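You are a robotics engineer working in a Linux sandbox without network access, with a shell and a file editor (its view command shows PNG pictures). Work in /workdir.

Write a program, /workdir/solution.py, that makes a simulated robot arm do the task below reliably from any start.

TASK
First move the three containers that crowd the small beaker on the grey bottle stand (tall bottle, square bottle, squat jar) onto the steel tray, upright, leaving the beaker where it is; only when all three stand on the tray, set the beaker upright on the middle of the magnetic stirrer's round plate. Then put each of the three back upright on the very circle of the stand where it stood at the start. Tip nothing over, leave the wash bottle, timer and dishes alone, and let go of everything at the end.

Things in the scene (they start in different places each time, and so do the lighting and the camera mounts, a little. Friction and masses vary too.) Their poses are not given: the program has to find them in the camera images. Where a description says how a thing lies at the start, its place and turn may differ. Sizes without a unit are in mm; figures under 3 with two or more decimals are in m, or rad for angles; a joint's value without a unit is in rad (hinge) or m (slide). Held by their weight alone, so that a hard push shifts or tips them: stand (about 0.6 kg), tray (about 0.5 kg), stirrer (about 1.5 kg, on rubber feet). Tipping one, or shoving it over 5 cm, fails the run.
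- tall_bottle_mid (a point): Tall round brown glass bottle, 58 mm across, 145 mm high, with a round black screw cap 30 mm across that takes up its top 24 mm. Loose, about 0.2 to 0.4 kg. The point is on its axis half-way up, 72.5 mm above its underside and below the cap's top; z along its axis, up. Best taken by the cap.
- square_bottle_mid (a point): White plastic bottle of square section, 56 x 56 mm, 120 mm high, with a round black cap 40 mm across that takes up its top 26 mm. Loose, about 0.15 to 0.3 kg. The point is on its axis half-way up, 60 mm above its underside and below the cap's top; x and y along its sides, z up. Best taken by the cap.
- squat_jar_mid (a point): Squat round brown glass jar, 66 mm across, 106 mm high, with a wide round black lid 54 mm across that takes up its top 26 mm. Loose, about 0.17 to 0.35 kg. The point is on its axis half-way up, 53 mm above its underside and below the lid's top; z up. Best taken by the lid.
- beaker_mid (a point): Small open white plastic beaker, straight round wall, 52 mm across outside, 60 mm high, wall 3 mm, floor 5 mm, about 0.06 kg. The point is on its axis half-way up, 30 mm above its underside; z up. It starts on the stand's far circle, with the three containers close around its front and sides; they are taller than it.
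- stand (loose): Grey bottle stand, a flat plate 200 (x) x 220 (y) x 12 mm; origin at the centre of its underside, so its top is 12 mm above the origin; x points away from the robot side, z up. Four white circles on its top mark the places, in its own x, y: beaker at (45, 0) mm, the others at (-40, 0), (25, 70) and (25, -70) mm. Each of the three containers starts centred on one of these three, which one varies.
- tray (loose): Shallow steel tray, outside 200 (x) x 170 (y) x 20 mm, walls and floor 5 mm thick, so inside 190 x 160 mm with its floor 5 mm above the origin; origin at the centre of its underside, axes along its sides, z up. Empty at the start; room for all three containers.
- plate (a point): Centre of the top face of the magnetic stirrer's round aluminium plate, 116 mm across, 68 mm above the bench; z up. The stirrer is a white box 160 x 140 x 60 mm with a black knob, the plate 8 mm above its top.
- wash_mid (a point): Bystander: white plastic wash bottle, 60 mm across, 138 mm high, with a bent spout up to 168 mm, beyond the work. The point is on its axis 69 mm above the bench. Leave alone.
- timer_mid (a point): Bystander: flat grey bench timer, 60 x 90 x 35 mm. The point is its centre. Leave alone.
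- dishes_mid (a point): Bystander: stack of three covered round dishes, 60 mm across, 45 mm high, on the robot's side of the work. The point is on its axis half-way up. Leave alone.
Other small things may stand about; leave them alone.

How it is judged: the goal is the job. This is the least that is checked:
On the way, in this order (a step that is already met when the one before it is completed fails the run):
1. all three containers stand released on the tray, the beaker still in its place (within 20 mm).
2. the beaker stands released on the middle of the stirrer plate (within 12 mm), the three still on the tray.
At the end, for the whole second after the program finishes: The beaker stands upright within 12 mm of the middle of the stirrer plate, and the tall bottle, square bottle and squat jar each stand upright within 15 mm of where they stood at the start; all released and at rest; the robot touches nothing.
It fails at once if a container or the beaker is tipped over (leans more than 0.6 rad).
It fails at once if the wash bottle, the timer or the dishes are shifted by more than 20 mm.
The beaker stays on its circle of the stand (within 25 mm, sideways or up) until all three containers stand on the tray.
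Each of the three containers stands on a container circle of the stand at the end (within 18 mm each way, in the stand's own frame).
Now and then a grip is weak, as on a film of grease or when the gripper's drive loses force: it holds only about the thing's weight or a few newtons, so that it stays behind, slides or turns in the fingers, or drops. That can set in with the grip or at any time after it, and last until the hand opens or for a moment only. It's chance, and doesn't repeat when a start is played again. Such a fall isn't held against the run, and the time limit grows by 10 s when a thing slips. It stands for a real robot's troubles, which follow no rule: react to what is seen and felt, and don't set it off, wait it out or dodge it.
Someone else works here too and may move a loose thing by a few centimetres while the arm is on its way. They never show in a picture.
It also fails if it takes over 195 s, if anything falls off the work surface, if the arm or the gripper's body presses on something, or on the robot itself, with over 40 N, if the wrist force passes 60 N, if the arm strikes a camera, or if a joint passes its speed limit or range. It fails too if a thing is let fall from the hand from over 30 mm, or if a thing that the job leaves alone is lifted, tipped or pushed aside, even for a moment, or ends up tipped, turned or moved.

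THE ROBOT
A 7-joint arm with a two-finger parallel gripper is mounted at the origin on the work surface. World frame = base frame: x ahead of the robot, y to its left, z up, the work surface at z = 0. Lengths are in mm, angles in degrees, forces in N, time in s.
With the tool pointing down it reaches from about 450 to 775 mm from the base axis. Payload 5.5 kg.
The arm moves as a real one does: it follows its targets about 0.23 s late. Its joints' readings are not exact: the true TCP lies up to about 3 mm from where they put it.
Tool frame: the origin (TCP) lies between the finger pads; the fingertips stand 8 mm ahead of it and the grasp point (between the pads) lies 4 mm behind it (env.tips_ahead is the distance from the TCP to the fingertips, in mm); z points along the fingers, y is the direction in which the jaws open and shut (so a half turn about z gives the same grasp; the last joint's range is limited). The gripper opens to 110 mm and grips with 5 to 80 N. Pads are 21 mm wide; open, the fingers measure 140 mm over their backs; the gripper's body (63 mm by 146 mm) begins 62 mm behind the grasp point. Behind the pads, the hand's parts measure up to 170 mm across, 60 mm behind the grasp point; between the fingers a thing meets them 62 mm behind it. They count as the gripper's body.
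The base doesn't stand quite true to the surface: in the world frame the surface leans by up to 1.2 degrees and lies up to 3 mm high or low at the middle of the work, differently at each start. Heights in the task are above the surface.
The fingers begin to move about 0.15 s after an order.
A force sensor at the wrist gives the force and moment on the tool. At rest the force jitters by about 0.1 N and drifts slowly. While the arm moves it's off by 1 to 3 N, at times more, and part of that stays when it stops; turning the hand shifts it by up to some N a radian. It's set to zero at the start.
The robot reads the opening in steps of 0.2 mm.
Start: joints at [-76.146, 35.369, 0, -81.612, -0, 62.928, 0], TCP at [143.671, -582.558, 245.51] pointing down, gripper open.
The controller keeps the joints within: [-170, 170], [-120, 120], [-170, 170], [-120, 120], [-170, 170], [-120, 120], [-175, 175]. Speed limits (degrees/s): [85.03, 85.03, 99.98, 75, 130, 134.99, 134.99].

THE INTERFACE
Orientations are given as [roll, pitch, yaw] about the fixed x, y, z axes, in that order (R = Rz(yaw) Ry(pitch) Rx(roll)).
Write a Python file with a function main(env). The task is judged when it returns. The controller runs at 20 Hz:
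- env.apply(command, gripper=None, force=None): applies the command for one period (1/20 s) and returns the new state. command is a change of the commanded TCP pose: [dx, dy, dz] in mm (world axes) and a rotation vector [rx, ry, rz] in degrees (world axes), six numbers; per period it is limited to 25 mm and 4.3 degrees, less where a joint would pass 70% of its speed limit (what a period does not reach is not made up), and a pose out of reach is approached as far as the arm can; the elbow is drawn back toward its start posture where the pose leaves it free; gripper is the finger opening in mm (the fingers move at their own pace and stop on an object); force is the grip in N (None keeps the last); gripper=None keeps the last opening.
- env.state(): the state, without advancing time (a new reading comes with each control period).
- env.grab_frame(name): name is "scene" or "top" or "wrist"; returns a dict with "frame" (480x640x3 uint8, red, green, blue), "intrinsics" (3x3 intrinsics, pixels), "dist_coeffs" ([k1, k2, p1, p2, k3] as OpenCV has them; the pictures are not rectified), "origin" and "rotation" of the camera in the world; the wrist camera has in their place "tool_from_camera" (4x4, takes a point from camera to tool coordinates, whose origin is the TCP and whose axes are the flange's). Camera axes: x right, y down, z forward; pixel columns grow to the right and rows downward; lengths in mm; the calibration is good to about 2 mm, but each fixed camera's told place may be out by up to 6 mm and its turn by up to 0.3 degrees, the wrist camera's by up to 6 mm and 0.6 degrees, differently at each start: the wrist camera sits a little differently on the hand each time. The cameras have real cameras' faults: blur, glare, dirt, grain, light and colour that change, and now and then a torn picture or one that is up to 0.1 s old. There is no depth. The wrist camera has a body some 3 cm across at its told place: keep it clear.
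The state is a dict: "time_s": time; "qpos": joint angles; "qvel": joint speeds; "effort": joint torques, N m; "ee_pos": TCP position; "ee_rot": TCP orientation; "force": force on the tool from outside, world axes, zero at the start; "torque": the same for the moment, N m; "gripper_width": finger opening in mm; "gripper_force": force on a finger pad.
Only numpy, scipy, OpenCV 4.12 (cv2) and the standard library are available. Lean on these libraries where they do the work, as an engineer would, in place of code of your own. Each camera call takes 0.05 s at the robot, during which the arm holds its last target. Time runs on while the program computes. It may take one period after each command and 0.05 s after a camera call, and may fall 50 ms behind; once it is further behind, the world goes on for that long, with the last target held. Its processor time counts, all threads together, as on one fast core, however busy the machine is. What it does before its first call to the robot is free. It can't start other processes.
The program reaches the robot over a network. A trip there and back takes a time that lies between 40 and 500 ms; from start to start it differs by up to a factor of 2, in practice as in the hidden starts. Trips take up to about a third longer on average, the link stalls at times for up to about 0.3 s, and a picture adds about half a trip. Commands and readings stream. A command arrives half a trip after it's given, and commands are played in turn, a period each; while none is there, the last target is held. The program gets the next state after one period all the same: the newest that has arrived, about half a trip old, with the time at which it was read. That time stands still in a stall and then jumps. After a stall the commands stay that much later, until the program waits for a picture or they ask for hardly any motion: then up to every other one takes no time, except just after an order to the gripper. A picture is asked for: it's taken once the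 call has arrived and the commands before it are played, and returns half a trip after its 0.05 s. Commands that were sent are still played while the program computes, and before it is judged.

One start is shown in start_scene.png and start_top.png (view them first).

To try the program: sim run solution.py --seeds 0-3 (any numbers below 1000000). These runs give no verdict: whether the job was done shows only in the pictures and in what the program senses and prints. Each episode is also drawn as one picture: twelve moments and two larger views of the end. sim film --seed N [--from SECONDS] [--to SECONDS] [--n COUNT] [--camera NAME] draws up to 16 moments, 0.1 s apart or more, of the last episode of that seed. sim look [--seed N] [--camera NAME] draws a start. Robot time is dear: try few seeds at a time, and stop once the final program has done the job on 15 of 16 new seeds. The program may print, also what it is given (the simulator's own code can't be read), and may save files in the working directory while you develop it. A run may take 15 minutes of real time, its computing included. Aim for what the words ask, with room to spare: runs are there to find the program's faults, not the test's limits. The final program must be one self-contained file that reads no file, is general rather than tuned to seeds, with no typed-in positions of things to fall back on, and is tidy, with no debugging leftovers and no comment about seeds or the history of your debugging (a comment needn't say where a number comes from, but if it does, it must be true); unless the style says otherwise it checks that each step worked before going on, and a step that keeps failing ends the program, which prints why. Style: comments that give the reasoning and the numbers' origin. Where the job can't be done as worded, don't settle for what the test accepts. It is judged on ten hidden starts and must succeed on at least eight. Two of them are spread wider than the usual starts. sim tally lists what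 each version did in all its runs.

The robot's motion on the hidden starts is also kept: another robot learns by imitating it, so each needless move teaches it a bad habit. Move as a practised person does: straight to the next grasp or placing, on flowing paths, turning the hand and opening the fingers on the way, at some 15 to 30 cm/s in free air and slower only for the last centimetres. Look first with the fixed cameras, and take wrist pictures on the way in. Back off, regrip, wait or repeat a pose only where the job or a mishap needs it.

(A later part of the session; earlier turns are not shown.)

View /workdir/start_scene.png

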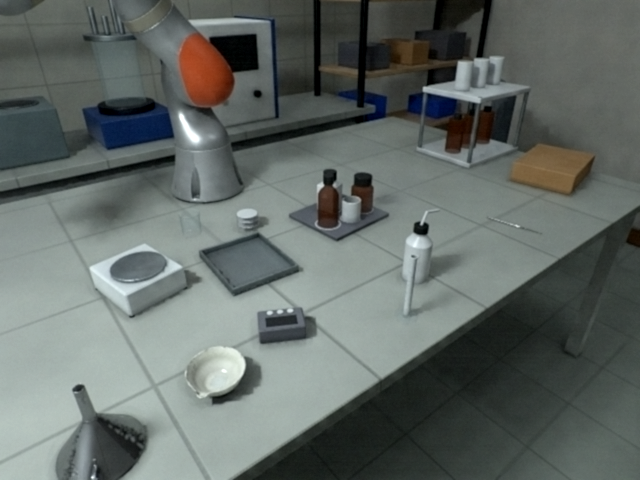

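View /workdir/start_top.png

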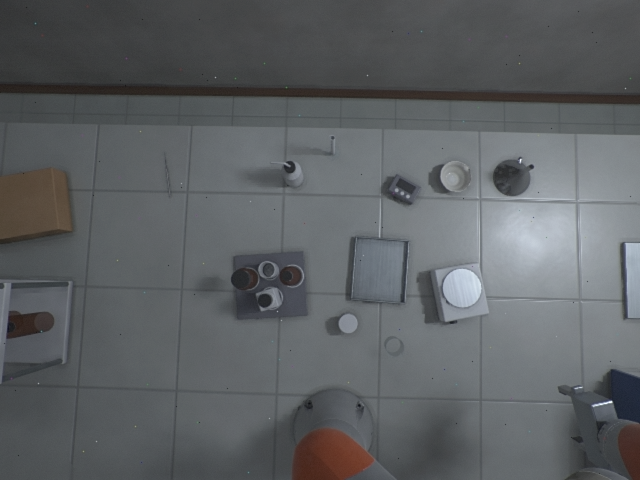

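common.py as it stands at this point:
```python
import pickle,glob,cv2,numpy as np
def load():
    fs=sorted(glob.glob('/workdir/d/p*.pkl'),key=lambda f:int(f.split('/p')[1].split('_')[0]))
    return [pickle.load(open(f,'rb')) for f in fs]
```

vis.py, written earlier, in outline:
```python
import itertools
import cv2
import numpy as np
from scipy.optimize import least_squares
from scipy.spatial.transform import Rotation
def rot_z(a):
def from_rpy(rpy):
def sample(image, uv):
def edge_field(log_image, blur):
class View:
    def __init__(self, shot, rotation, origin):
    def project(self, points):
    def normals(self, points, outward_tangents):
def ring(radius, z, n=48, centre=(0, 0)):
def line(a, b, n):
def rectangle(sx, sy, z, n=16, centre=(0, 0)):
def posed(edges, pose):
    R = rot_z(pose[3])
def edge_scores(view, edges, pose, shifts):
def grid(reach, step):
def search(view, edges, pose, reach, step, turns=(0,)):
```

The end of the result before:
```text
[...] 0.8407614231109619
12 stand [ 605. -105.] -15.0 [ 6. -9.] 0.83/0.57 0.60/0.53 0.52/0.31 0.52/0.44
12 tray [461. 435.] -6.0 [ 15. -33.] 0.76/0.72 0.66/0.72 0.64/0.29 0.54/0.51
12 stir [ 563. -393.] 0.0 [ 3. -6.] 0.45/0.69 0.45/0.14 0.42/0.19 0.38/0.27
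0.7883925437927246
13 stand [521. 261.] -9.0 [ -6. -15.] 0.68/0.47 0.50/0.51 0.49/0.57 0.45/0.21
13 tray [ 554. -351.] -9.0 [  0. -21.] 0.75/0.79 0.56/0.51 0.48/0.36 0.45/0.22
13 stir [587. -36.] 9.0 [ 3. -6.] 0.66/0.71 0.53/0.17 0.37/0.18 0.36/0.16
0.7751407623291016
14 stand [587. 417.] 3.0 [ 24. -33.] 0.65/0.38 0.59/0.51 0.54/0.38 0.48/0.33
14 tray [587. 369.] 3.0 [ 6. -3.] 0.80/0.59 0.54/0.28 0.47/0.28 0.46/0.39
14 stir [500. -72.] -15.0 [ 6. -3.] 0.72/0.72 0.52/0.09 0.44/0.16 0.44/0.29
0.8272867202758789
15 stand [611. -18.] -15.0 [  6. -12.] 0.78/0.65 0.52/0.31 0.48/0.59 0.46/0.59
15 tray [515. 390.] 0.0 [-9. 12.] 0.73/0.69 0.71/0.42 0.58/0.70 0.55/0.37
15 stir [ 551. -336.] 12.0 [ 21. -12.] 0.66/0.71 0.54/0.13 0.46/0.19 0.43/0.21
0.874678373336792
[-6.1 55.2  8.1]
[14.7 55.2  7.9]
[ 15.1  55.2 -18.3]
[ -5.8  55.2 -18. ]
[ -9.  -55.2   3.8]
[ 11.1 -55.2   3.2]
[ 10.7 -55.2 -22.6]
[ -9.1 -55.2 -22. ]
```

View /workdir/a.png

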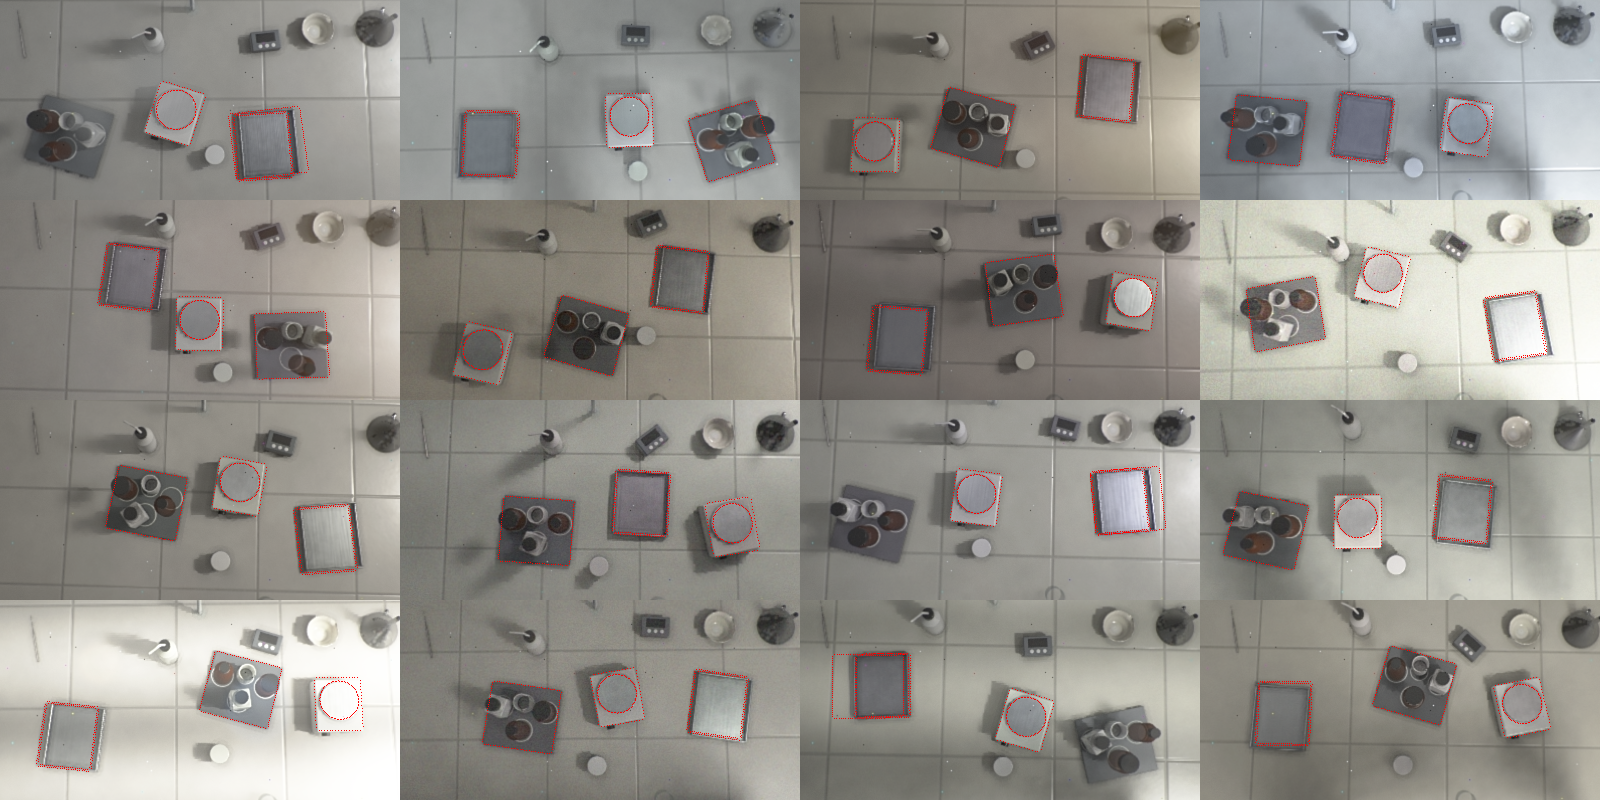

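```bash
cd /workdir; cat vis.py > ex.py; cat >> ex.py <<'E'
import pickle,os
def main(env):
    s=env.state(); cmd=np.r_[s['ee_pos'],s['ee_rot'][2]]
    log=[];shots=[]
    def grab(n):
        t0=env.state()['time_s'];f=env.grab_frame(n); shots.append((n,f,env.state(),t0,cmd.copy())); return f
    f=grab('top');grab('scene');grab('wrist')
    V=View(f,from_rpy(f['rotation']),f['origin'])
    Y=np.radians(np.arange(-30,31,3))
    tray=candidates(V,np.vstack([rectangle(200,170,20,24),rectangle(190,160,20,24)]),Y,1)[0][1]
    stir=candidates(V,np.vstack([ring(58,68,80),rectangle(160,140,60,16,(-10,0))]),Y,1)[0][1]
    stand=[p for s,p in candidates(V,rectangle(200,220,12,30),Y,6) if np.linalg.norm(p[:2]-tray[:2])>170 and np.linalg.norm(p[:2]-stir[:2])>150][0]
    def go(p,z,rest=8):
        nonlocal cmd
        a=np.array([np.hypot(*cmd[:2]),np.arctan2(cmd[1],cmd[0]),cmd[2],cmd[3]]);b=np.array([np.hypot(*p[:2]),np.arctan2(p[1],p[0]),z,180+np.degrees(np.arctan2(p[1],p[0]))])
        L=np.linalg.norm([b[0]-a[0],(b[1]-a[1])*600,b[2]-a[2]]);n=int(L/12)+2
        P=np.vstack([np.tile(a,(10,1)),np.linspace(a,b,n),np.tile(b,(10+rest,1))]);k=np.hanning(13)[1:-1];k/=k.sum()
        P=np.array([np.convolve(c,k,'valid') for c in P.T]).T
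        for r,t,zz,y in P:
            q=np.array([r*np.cos(t),r*np.sin(t),zz,y]);d=q-cmd;cmd=q
            log.append((q,env.apply([*d[:3],0,0,d[3]])))
    for p,z in((stand,400),(stand,320),(stand,250),(stand,200),(tray,250),(tray,180),(stir,250),(stir,180)):
        go(p,z); grab('wrist');grab('scene');grab('top')
    pickle.dump((log,shots),open('/workdir/d/e%d.pkl'%round(f['origin'][0]),'wb'))
E
sim run ex.py --seeds 3,7,9 ; ls d/e*
```

```text
seed 3: ran (23.34 s, 0.62 s of it while the program computed)
  peaks (forces smoothed over 0.04 s; joint_speed as a share of its limit): {'wrist_N': 1.51, 'joint_speed': 0.37}; upsets: ['tray was moved 25 mm at 13.2 s']
seed 7: ran (24.99 s, 0.53 s of it while the program computed)
  peaks (forces smoothed over 0.04 s; joint_speed as a share of its limit): {'wrist_N': 1.41, 'joint_speed': 0.25}
seed 9: ran (25.94 s, 0.52 s of it while the program computed)
  peaks (forces smoothed over 0.04 s; joint_speed as a share of its limit): {'wrist_N': 2.28, 'joint_speed': 0.27}; upsets: ['tray was moved 22 mm at 18.4 s']
seed 3 drawn, picture: /workdir/pics/film_19_3.png
seed 7 drawn, picture: /workdir/pics/film_19_7.png
seed 9 drawn, picture: /workdir/pics/film_19_9.png
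3 run
d/e432.pkl
d/e446.pkl
d/e473.pkl
```

```bash
cd /workdir; cat > t3.py <<'E'
from common import *
np.set_printoptions(precision=2,suppress=True,linewidth=200)
rows=[];rows2=[]
for e in (446,432,473):
    log,shots=pickle.load(open(f'd/e{e}.pkl','rb'))
    for n,f,s,t0,c in shots:
        if n=='wrist': print(e,n,t0,s['time_s'],s['ee_pos']-c[:3],s['ee_rot'],s['force'],c)
    w=[cv2.resize(f['frame'][:,:,::-1],(480,360)) for n,f,*_ in shots if n=='wrist'][1:]
    rows+=[np.hstack(w[:4]),np.hstack(w[4:])]
    if e==446:
        for q,s in log[:75:2]: print(q,s['time_s'],s['ee_pos'],s['force'])
    w=[cv2.resize(f['frame'][100:400,50:450,::-1],(480,360)) for n,f,*_ in shots if n=='scene']
    rows2+=[np.hstack([w[i] for i in(0,1,4,8)])]
cv2.imwrite('a.png',np.vstack(rows));cv2.imwrite('b.png',np.vstack(rows2))
E
python3 t3.py
```

View /workdir/a.png

View /workdir/b.png

```text
446 wrist 0.35 0.5833 [ 0.01  0.02 -0.02] [180.     0.09 103.86] [-0.12 -0.05 -0.  ] [ 143.69 -582.55  245.51  103.85]
446 wrist 4.25 4.525 [-0.06 -0.16 -0.03] [-180.      0.09  148.54] [-0.44 -0.14  0.04] [ 422.   -258.    400.    148.56]
446 wrist 6.2583 6.5083 [-0.    0.01  0.19] [180.     0.09 148.56] [-0.18 -0.01  0.09] [ 422.   -258.    320.    148.56]
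446 wrist 8.25 8.525 [-0.03 -0.04  0.19] [-180.      0.09  148.56] [-0.14 -0.11 -0.28] [ 422.   -258.    250.    148.56]
446 wrist 10.175 10.4333 [-0.01 -0.    0.16] [-180.      0.09  148.56] [-0.43 -0.05 -0.29] [ 422.   -258.    200.    148.56]
446 wrist 14.3083 14.575 [-0.   -0.25 -0.03] [-180.      0.09 -158.  ] [-0.48 -0.23 -0.26] [623.   252.   250.   202.02]
446 wrist 16.4417 16.7 [-0.05  0.03  0.19] [ 180.      0.09 -157.97] [-0.55 -0.17 -0.08] [623.   252.   180.   202.02]
446 wrist 19.2667 19.525 [ 0.13  0.12 -0.05] [-180.      0.09 -176.84] [-0.14 -0.16 -0.24] [491.    27.   250.   183.15]
446 wrist 21.2083 21.4833 [-0.02  0.    0.18] [-180.      0.09 -176.85] [-0.12 -0.08 -0.17] [491.    27.   180.   183.15]
[ 143.69 -582.55  245.51  103.85] 1.2 [ 143.67 -582.56  245.52] [ 0.07 -0.01  0.  ]
[ 144.33 -582.24  245.74  103.92] 1.3 [ 143.69 -582.56  245.51] [-0.12 -0.06  0.  ]
[ 148.28 -580.24  247.16  104.33] 1.4 [ 143.69 -582.55  245.51] [ 0.04  0.01 -0.17]
[ 158.13 -575.09  250.76  105.37] 1.4833 [ 143.74 -582.55  245.53] [ 0.05 -0.07 -0.16]
[ 173.64 -566.49  256.51  107.04] 1.5917 [ 144.37 -582.19  245.72] [-0.72 -0.6   0.14]
[ 191.88 -555.56  263.47  109.05] 1.7083 [ 147.92 -580.35  247.03] [-0.67 -0.62 -0.12]
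[ 210.14 -543.66  270.66  111.13] 1.8083 [ 155.48 -576.44  249.8 ] [-0.89 -1.15 -0.99]
[ 227.79 -531.17  277.84  113.21] 1.8917 [ 165.27 -571.13  253.41] [-0.42 -1.3  -2.12]
[ 244.82 -518.12  285.03  115.29] 1.9833 [ 178.95 -563.35  258.54] [ 0.09 -0.78 -0.27]
[ 261.21 -504.55  292.21  117.37] 2.1083 [ 199.91 -550.48  266.64] [-1.32  0.28  0.24]
[ 276.93 -490.47  299.4   119.45] 2.2 [ 215.82 -539.82  272.98] [ 0.02  0.05 -0.43]
[ 291.98 -475.92  306.59  121.53] 2.3083 [ 234.35 -526.37  280.64] [ 1.13 -0.43 -0.47]
[ 306.34 -460.93  313.77  123.61] 2.4 [ 249.69 -514.32  287.18] [-0.2  -0.8   1.69]
[ 320.   -445.53  320.96  125.69] 2.5083 [ 267.11 -499.49  294.93] [-0.66 -0.66 -0.32]
[ 332.95 -429.75  328.14  127.77] 2.6 [ 281.32 -486.5   301.56] [ 0.11 -0.04 -1.35]
[ 345.19 -413.62  335.33  129.84] 2.6917 [ 294.93 -473.06  308.11] [ 0.96 -0.2  -1.33]
[ 356.69 -397.18  342.51  131.92] 2.8 [ 310.31 -456.7   315.89] [ 0.25 -0.68 -0.66]
[ 367.46 -380.45  349.7   134.  ] 2.8917 [ 322.66 -442.49  322.46] [-0.72  0.03 -0.83]
[ 377.49 -363.47  356.89  136.08] 2.9833 [ 334.45 -428.    329.06] [ 0.04 -0.06 -0.63]
[ 386.78 -346.27  364.07  138.16] 3.0917 [ 347.59 -410.44  336.86] [-2.37 -0.53 -0.62]
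[ 395.32 -328.87  371.26  140.24] 3.2083 [ 360.77 -391.16  345.22] [-0.46 -0.92 -0.23]
[ 403.11 -311.31  378.44  142.32] 3.275 [ 367.83 -379.99  350.01] [ 0.4   0.39 -0.73]
[ 410.11 -293.73  385.59  144.39] 3.3917 [ 379.47 -360.14  358.42] [-0.74 -1.26 -0.56]
[ 415.85 -277.63  392.1   146.27] 3.5 [ 389.29 -341.46  366.18] [-0.64 -0.59  0.03]
[ 419.65 -265.84  396.85  147.65] 3.6083 [ 398.28 -322.56  373.99] [-0.38  0.12 -0.03]
[ 421.48 -259.79  399.28  148.35] 3.7083 [ 405.71 -305.22  381.04] [0.5  0.62 0.09]
[ 421.97 -258.1   399.96  148.55] 3.7917 [ 410.99 -291.69  386.57] [0.67 1.52 0.06]
[ 422.   -258.    400.    148.56] 3.8833 [ 415.49 -279.    391.65] [-0.04  1.34  0.18]
[ 422.   -258.    400.    148.56] 3.9917 [ 418.93 -268.46  395.88] [0.4  0.59 0.48]
[ 422.   -258.    400.    148.56] 4.0917 [ 420.58 -262.95  398.05] [-0.16  0.7   0.42]
[ 422.   -258.    400.    148.56] 4.1917 [ 421.38 -260.19  399.16] [ 0.09  0.5  -0.34]
[ 422.   -258.    400.    148.56] 5.0 [ 421.99 -258.    400.01] [-0.5  -0.07 -0.27]
[ 422.   -258.    399.27  148.56] 5.1083 [ 421.96 -258.03  400.  ] [-0.49 -0.23 -0.12]
[ 422.   -258.    394.73  148.56] 5.1917 [ 421.96 -258.03  400.02] [-0.33 -0.05 -0.05]
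[ 422.   -258.    383.3   148.56] 5.3083 [ 422.01 -258.    399.87] [-0.32 -0.14 -0.05]
[ 422.   -258.    365.11  148.56] 5.4 [ 421.98 -258.04  398.88] [-0.27  0.05  0.7 ]
[ 422.   -258.    345.14  148.56] 5.5 [ 422.02 -258.04  394.99] [-0.32 -0.22  0.88]
[ 422.   -258.    330.03  148.56] 5.6 [ 422.18 -258.13  386.27] [-0.14  0.15  1.27]
432 wrist 0.35 0.5583 [ 0.01 -0.01  0.  ] [180.     0.09 103.86] [ 0.03  0.06 -0.03] [ 143.66 -582.54  245.48  103.85]
432 wrist 6.225 6.575 [ 0.07 -0.19 -0.02] [ 180.      0.09 -161.09] [-0.63  0.15  0.14] [560.   192.   400.   198.92]
432 wrist 8.275 8.4917 [ 0.01 -0.04  0.22] [ 180.      0.09 -161.08] [-0.64  0.09 -0.03] [560.   192.   320.   198.92]
432 wrist 10.1417 10.3583 [ 0.   -0.01  0.23] [ 180.      0.09 -161.08] [-0.79  0.26 -0.07] [560.   192.   250.   198.92]
432 wrist 11.925 12.375 [-0.01 -0.01  0.09] [ 180.      0.09 -161.07] [-0.56  0.15 -0.  ] [560.   192.   200.   198.92]
432 wrist 16.2583 16.4833 [ 0.14  0.19 -0.01] [180.     0.09 142.68] [-0.04  0.23  0.03] [ 464.   -354.    250.    142.66]
432 wrist 18.1417 18.375 [ 0.01 -0.01  0.24] [180.     0.09 142.66] [-0.43  0.24  0.05] [ 464.   -354.    180.    142.66]
432 wrist 21.0833 21.3 [-0.03 -0.22 -0.01] [180.     0.1  171.49] [-0.54  0.07 -0.03] [623.   -93.   250.   171.51]
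432 wrist 22.9333 23.25 [-0.02 -0.02  0.19] [180.     0.09 171.51] [-0.48  0.2   0.1 ] [623.   -93.   180.   171.51]
473 wrist 0.3083 0.4583 [-0.03  0.03 -0.05] [180.     0.09 103.86] [-0.03 -0.02 -0.02] [ 143.72 -582.57  245.55  103.86]
473 wrist 6.7833 6.9833 [ 0.08 -0.2  -0.08] [ 180.      0.09 -146.22] [-0.66  0.54 -0.  ] [551.   369.   400.   213.81]
473 wrist 8.65 8.825 [-0.06 -0.01  0.19] [-180.      0.09 -146.2 ] [-0.58  0.69 -0.1 ] [551.   369.   320.   213.81]
473 wrist 10.45 10.625 [-0.03 -0.02  0.23] [-180.      0.09 -146.2 ] [-0.61  0.49 -0.33] [551.   369.   250.   213.81]
473 wrist 12.1167 12.475 [-0.02  0.    0.08] [-180.     0.1 -146.2] [-0.67  0.71 -0.01] [551.   369.   200.   213.81]
473 wrist 16.8583 17.0917 [ 0.11  0.19 -0.04] [-180.      0.09  143.71] [-0.06  0.01 -0.16] [ 494.   -363.    250.    143.69]
473 wrist 18.7667 18.95 [-0.01  0.04  0.19] [180.     0.09 143.69] [-0.1   0.35  0.06] [ 494.   -363.    180.    143.69]
473 wrist 22.125 22.4167 [-0.04 -0.28 -0.06] [-180.      0.1  -174.85] [-0.42  0.43 -0.13] [662.    60.   250.   185.18]
473 wrist 24.0417 24.2333 [-0.07  0.01  0.15] [-180.      0.09 -174.83] [-0.3   0.38 -0.25] [662.    60.   180.   185.18]
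```

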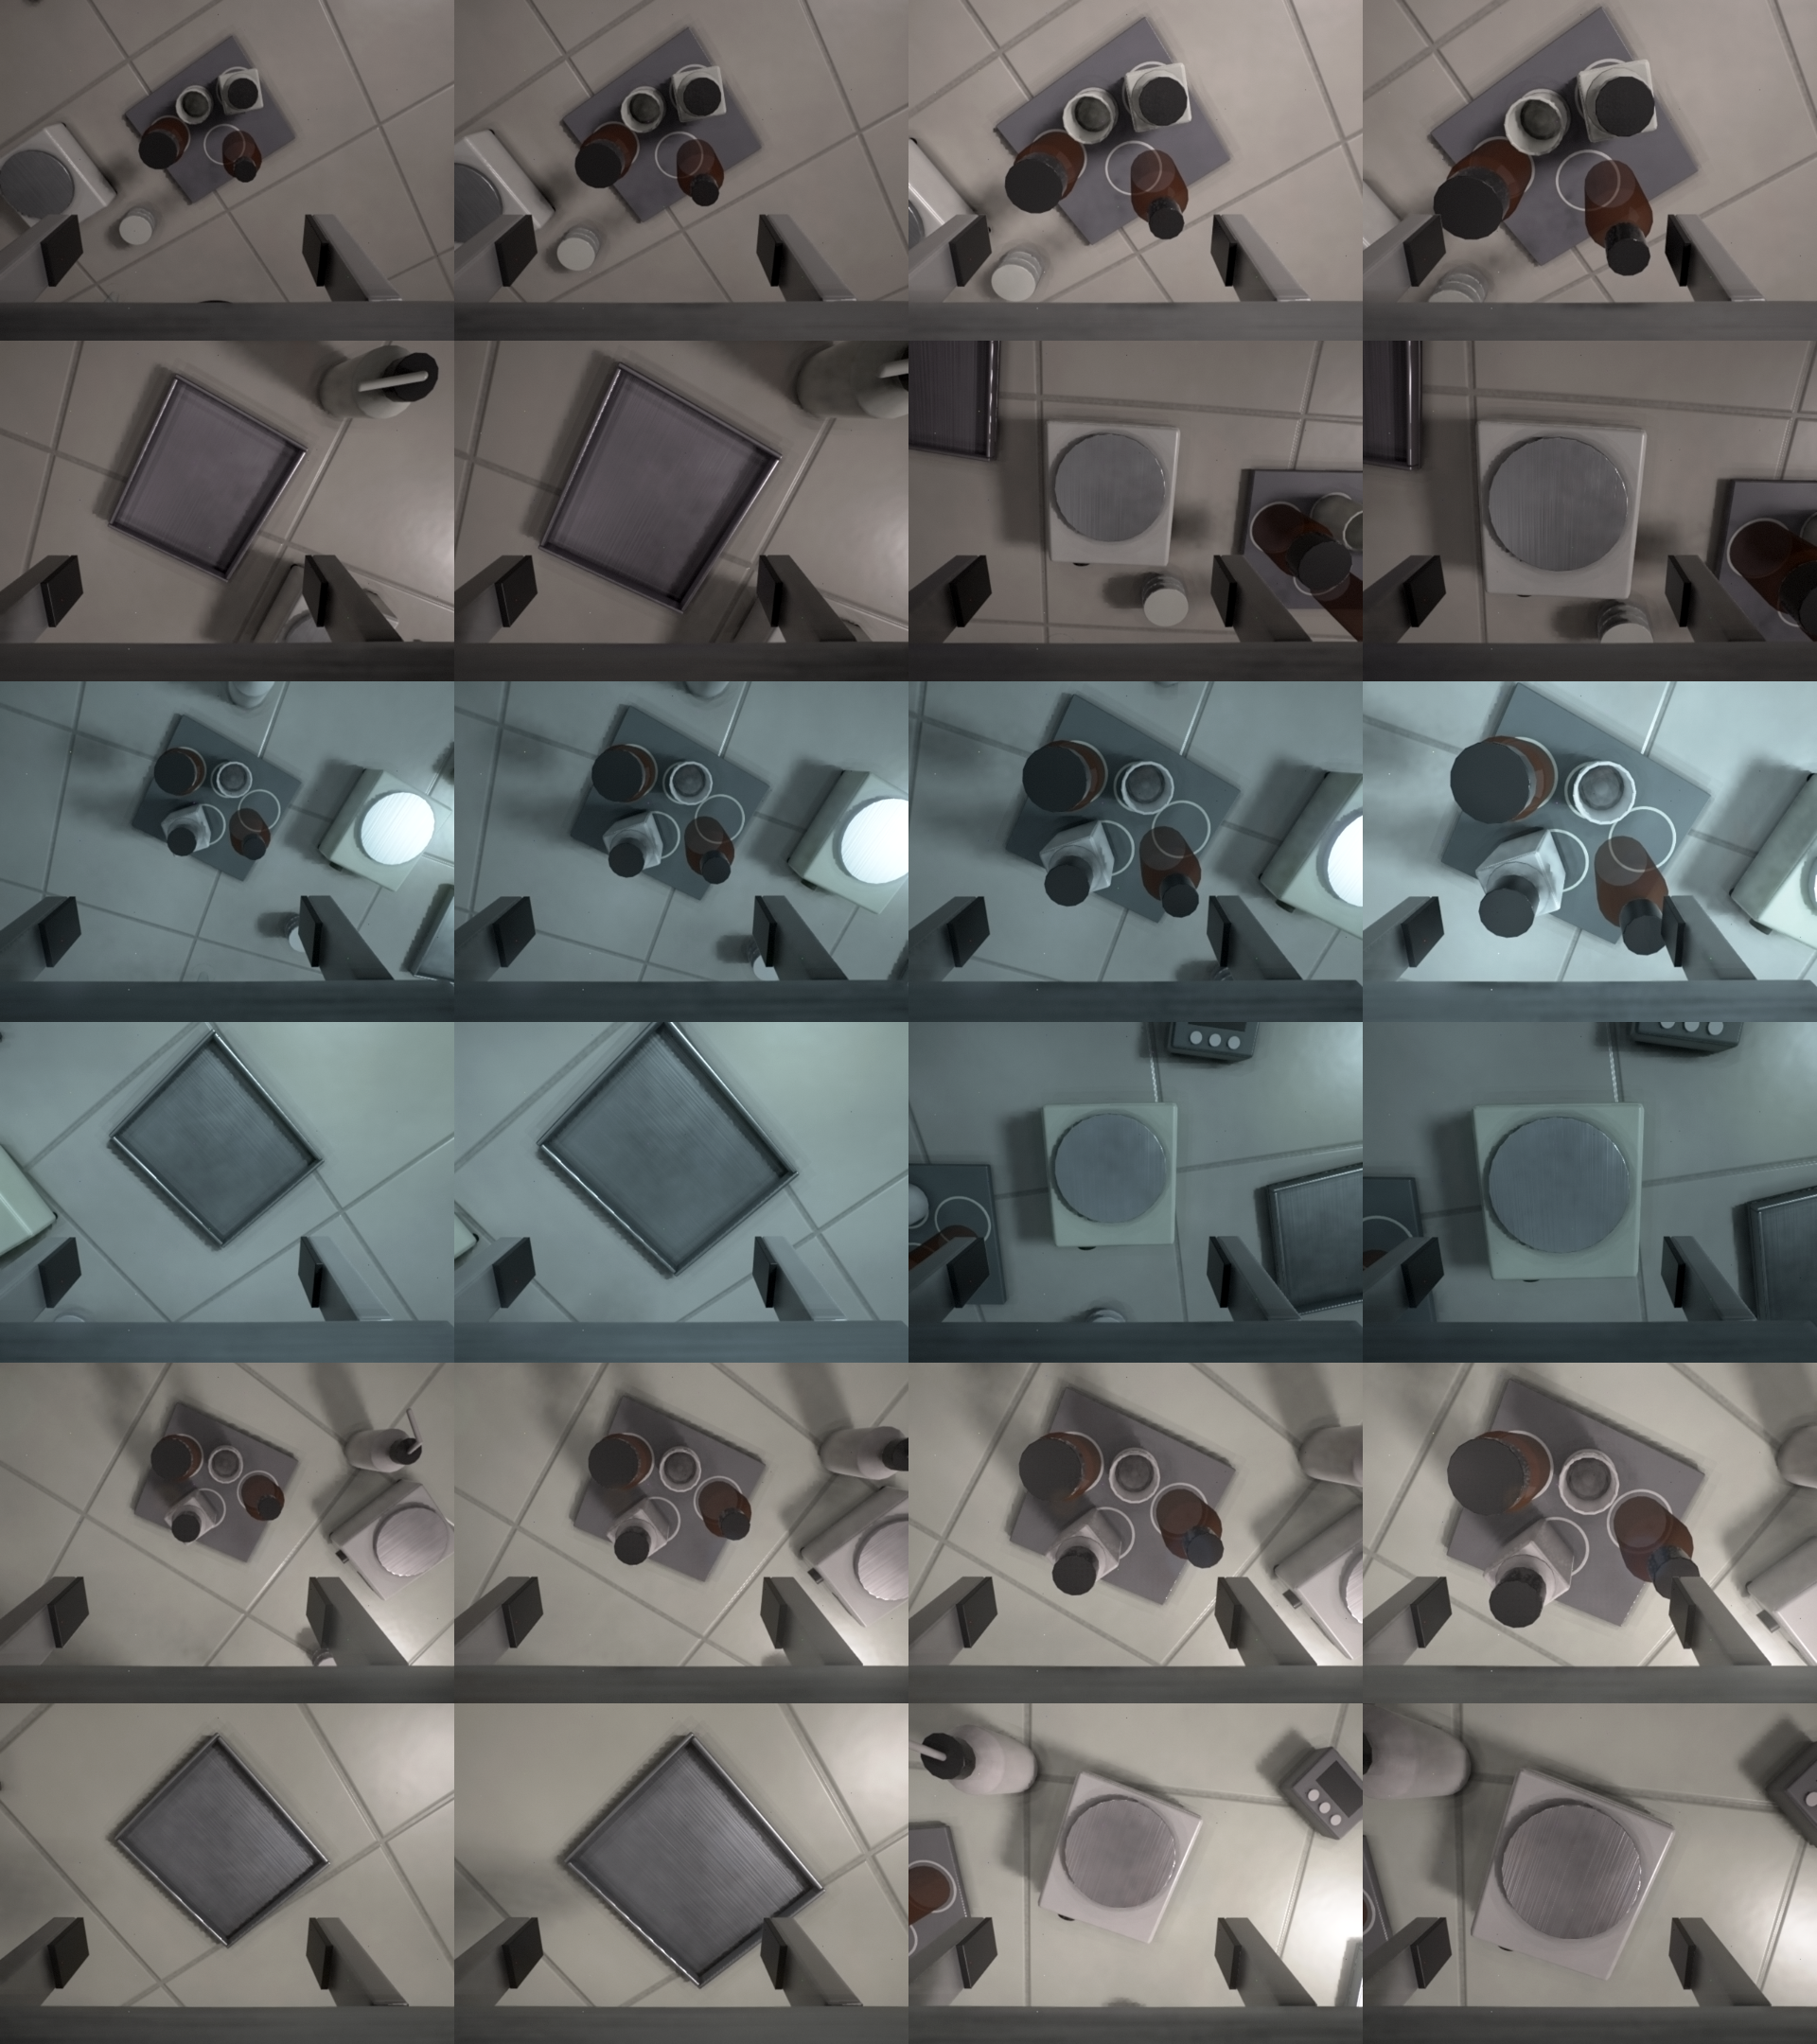

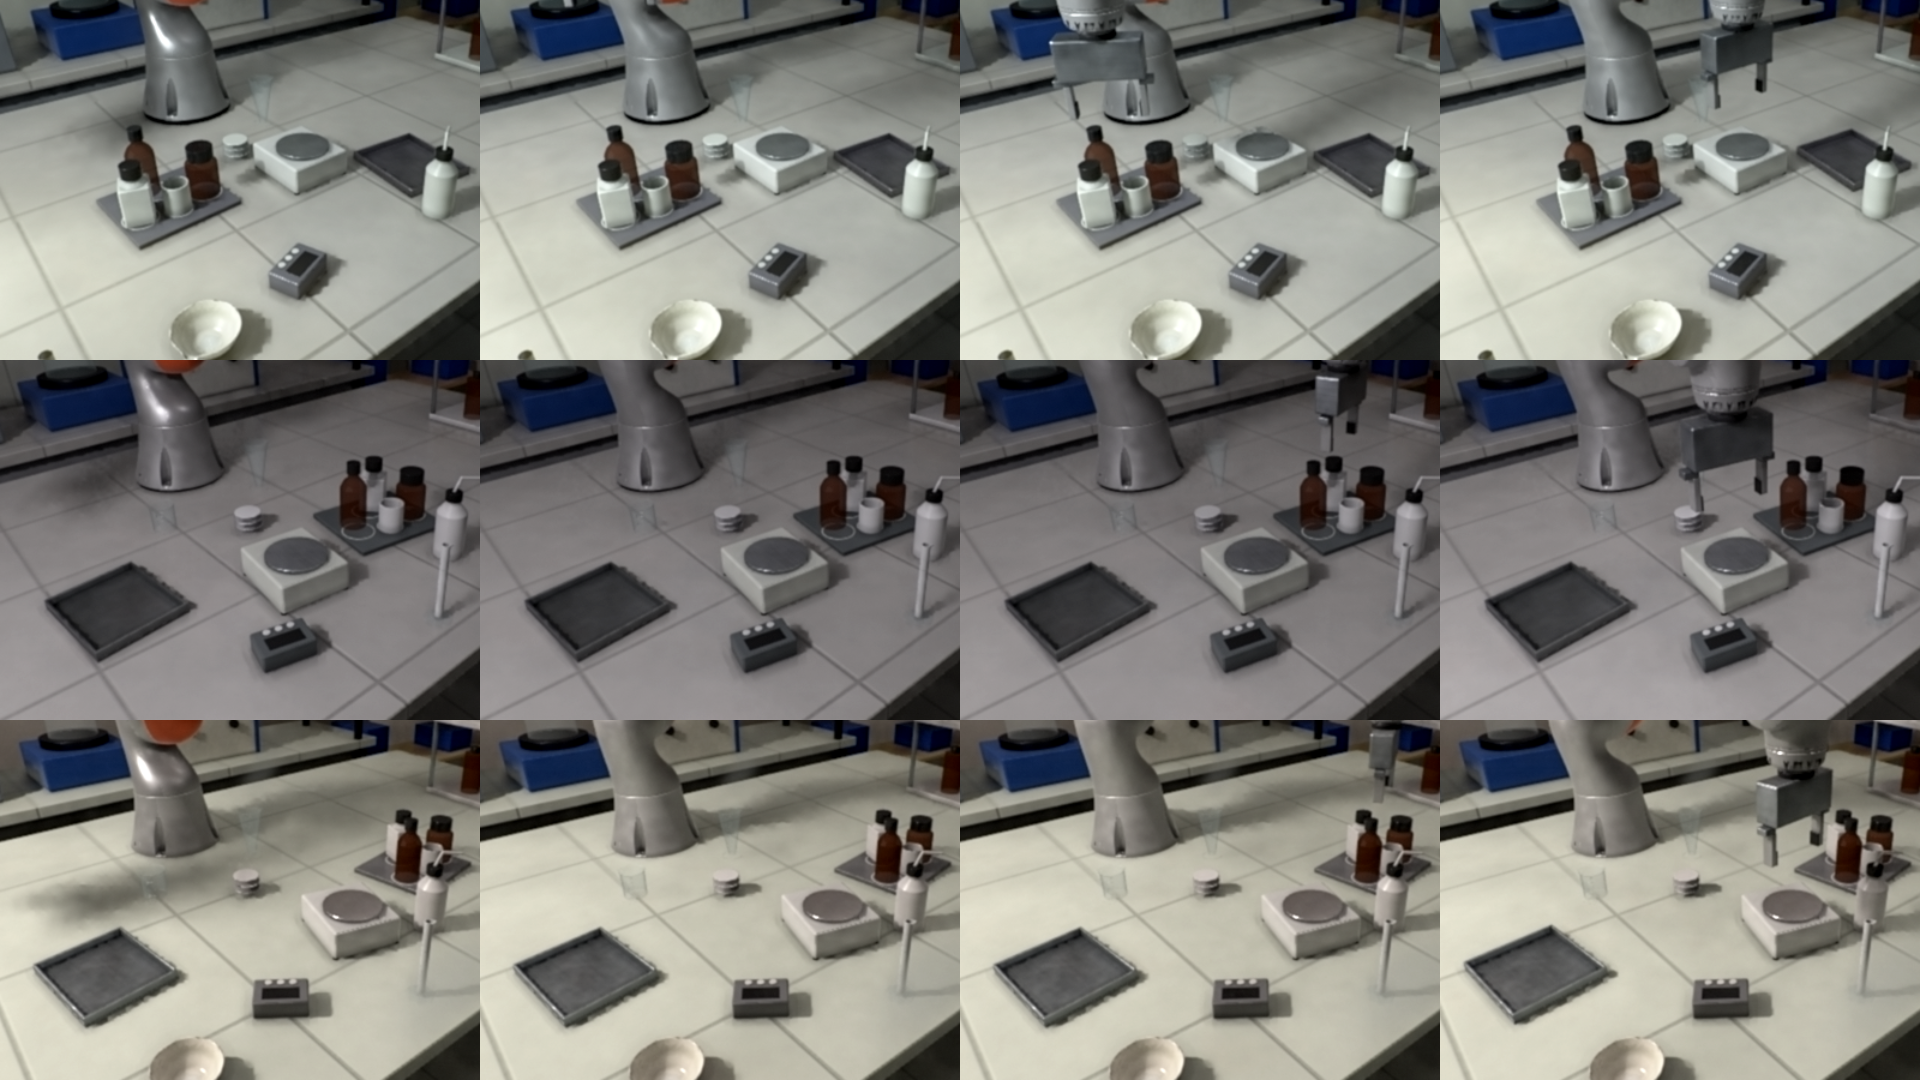

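```bash
cd /workdir; cat > t4.py <<'E'
from common import *
from vis import *
np.set_printoptions(precision=2,suppress=True,linewidth=200)
ims=[]
for e,tu in ((446,13.2),(432,None),(473,18.4)):
    log,shots=pickle.load(open(f'd/e{e}.pkl','rb'))
    W=[x for x in shots if x[0]=='wrist']
    if tu:
        s=min(log,key=lambda x:abs(x[1]['time_s']-tu))[1]; print(s['time_s'],s['ee_pos'],W[5][4])
    def view(k):
        n,f,s,t0,c=W[k];T=f['tool_from_camera'];R=from_rpy(s['ee_rot'])
        return View(f,R@T[:3,:3],s['ee_pos']+R@T[:3,3])
    row=[]
    for k,E,z in((4,rectangle(200,220,12),12),(6,rectangle(200,170,20),20),(8,rectangle(160,140,60),60)):
        v=view(k)
        sc,p=max((search(v,E,np.r_[W[k][4][:2],dz,0],45,2,np.radians(np.arange(-20,21,1.5))) for dz in(-10,-5,0,5,10)),key=lambda x:x[0]);print(sc,p)
        x,y=np.meshgrid(np.arange(120,-120,-.4),np.arange(120,-120,-.4),indexing='ij')
        P=np.stack([x,y,x*0+z],-1)@rot_z(p[3]).T+p[:3]
        im=sample(v.rgb,v.project(P))[:,:,::-1].copy(); im=cv2.convertScaleAbs(im,alpha=120/np.median(im))
        row.append(im)
    ims.append(np.hstack(row))
cv2.imwrite('a.png',np.vstack(ims))
E
python3 t4.py
```

View /workdir/a.png

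```text
13.1917 [610.13  39.89 232.88] [623.   252.   250.   202.02]
0.6723111681338263 [ 425.   -253.     -5.      0.04]
0.9132046529343614 [614.   261.   -10.    -0.11]
0.7957732102620494 [482.    36.   -10.    -0.01]
0.5584525387441317 [567.   199.    10.    -0.17]
0.8528660220886837 [ 473.  -365.   -10.     0.1]
0.8011682947434569 [616.   -84.   -10.    -0.14]
18.4167 [ 494.05 -363.1   196.19] [ 494.   -363.    250.    143.69]
0.573481234468824 [550.   370.     5.     0.15]
0.8677735199434934 [ 461.   -376.    -10.      0.12]
0.6470341902892596 [645.    61.   -10.    -0.27]
```

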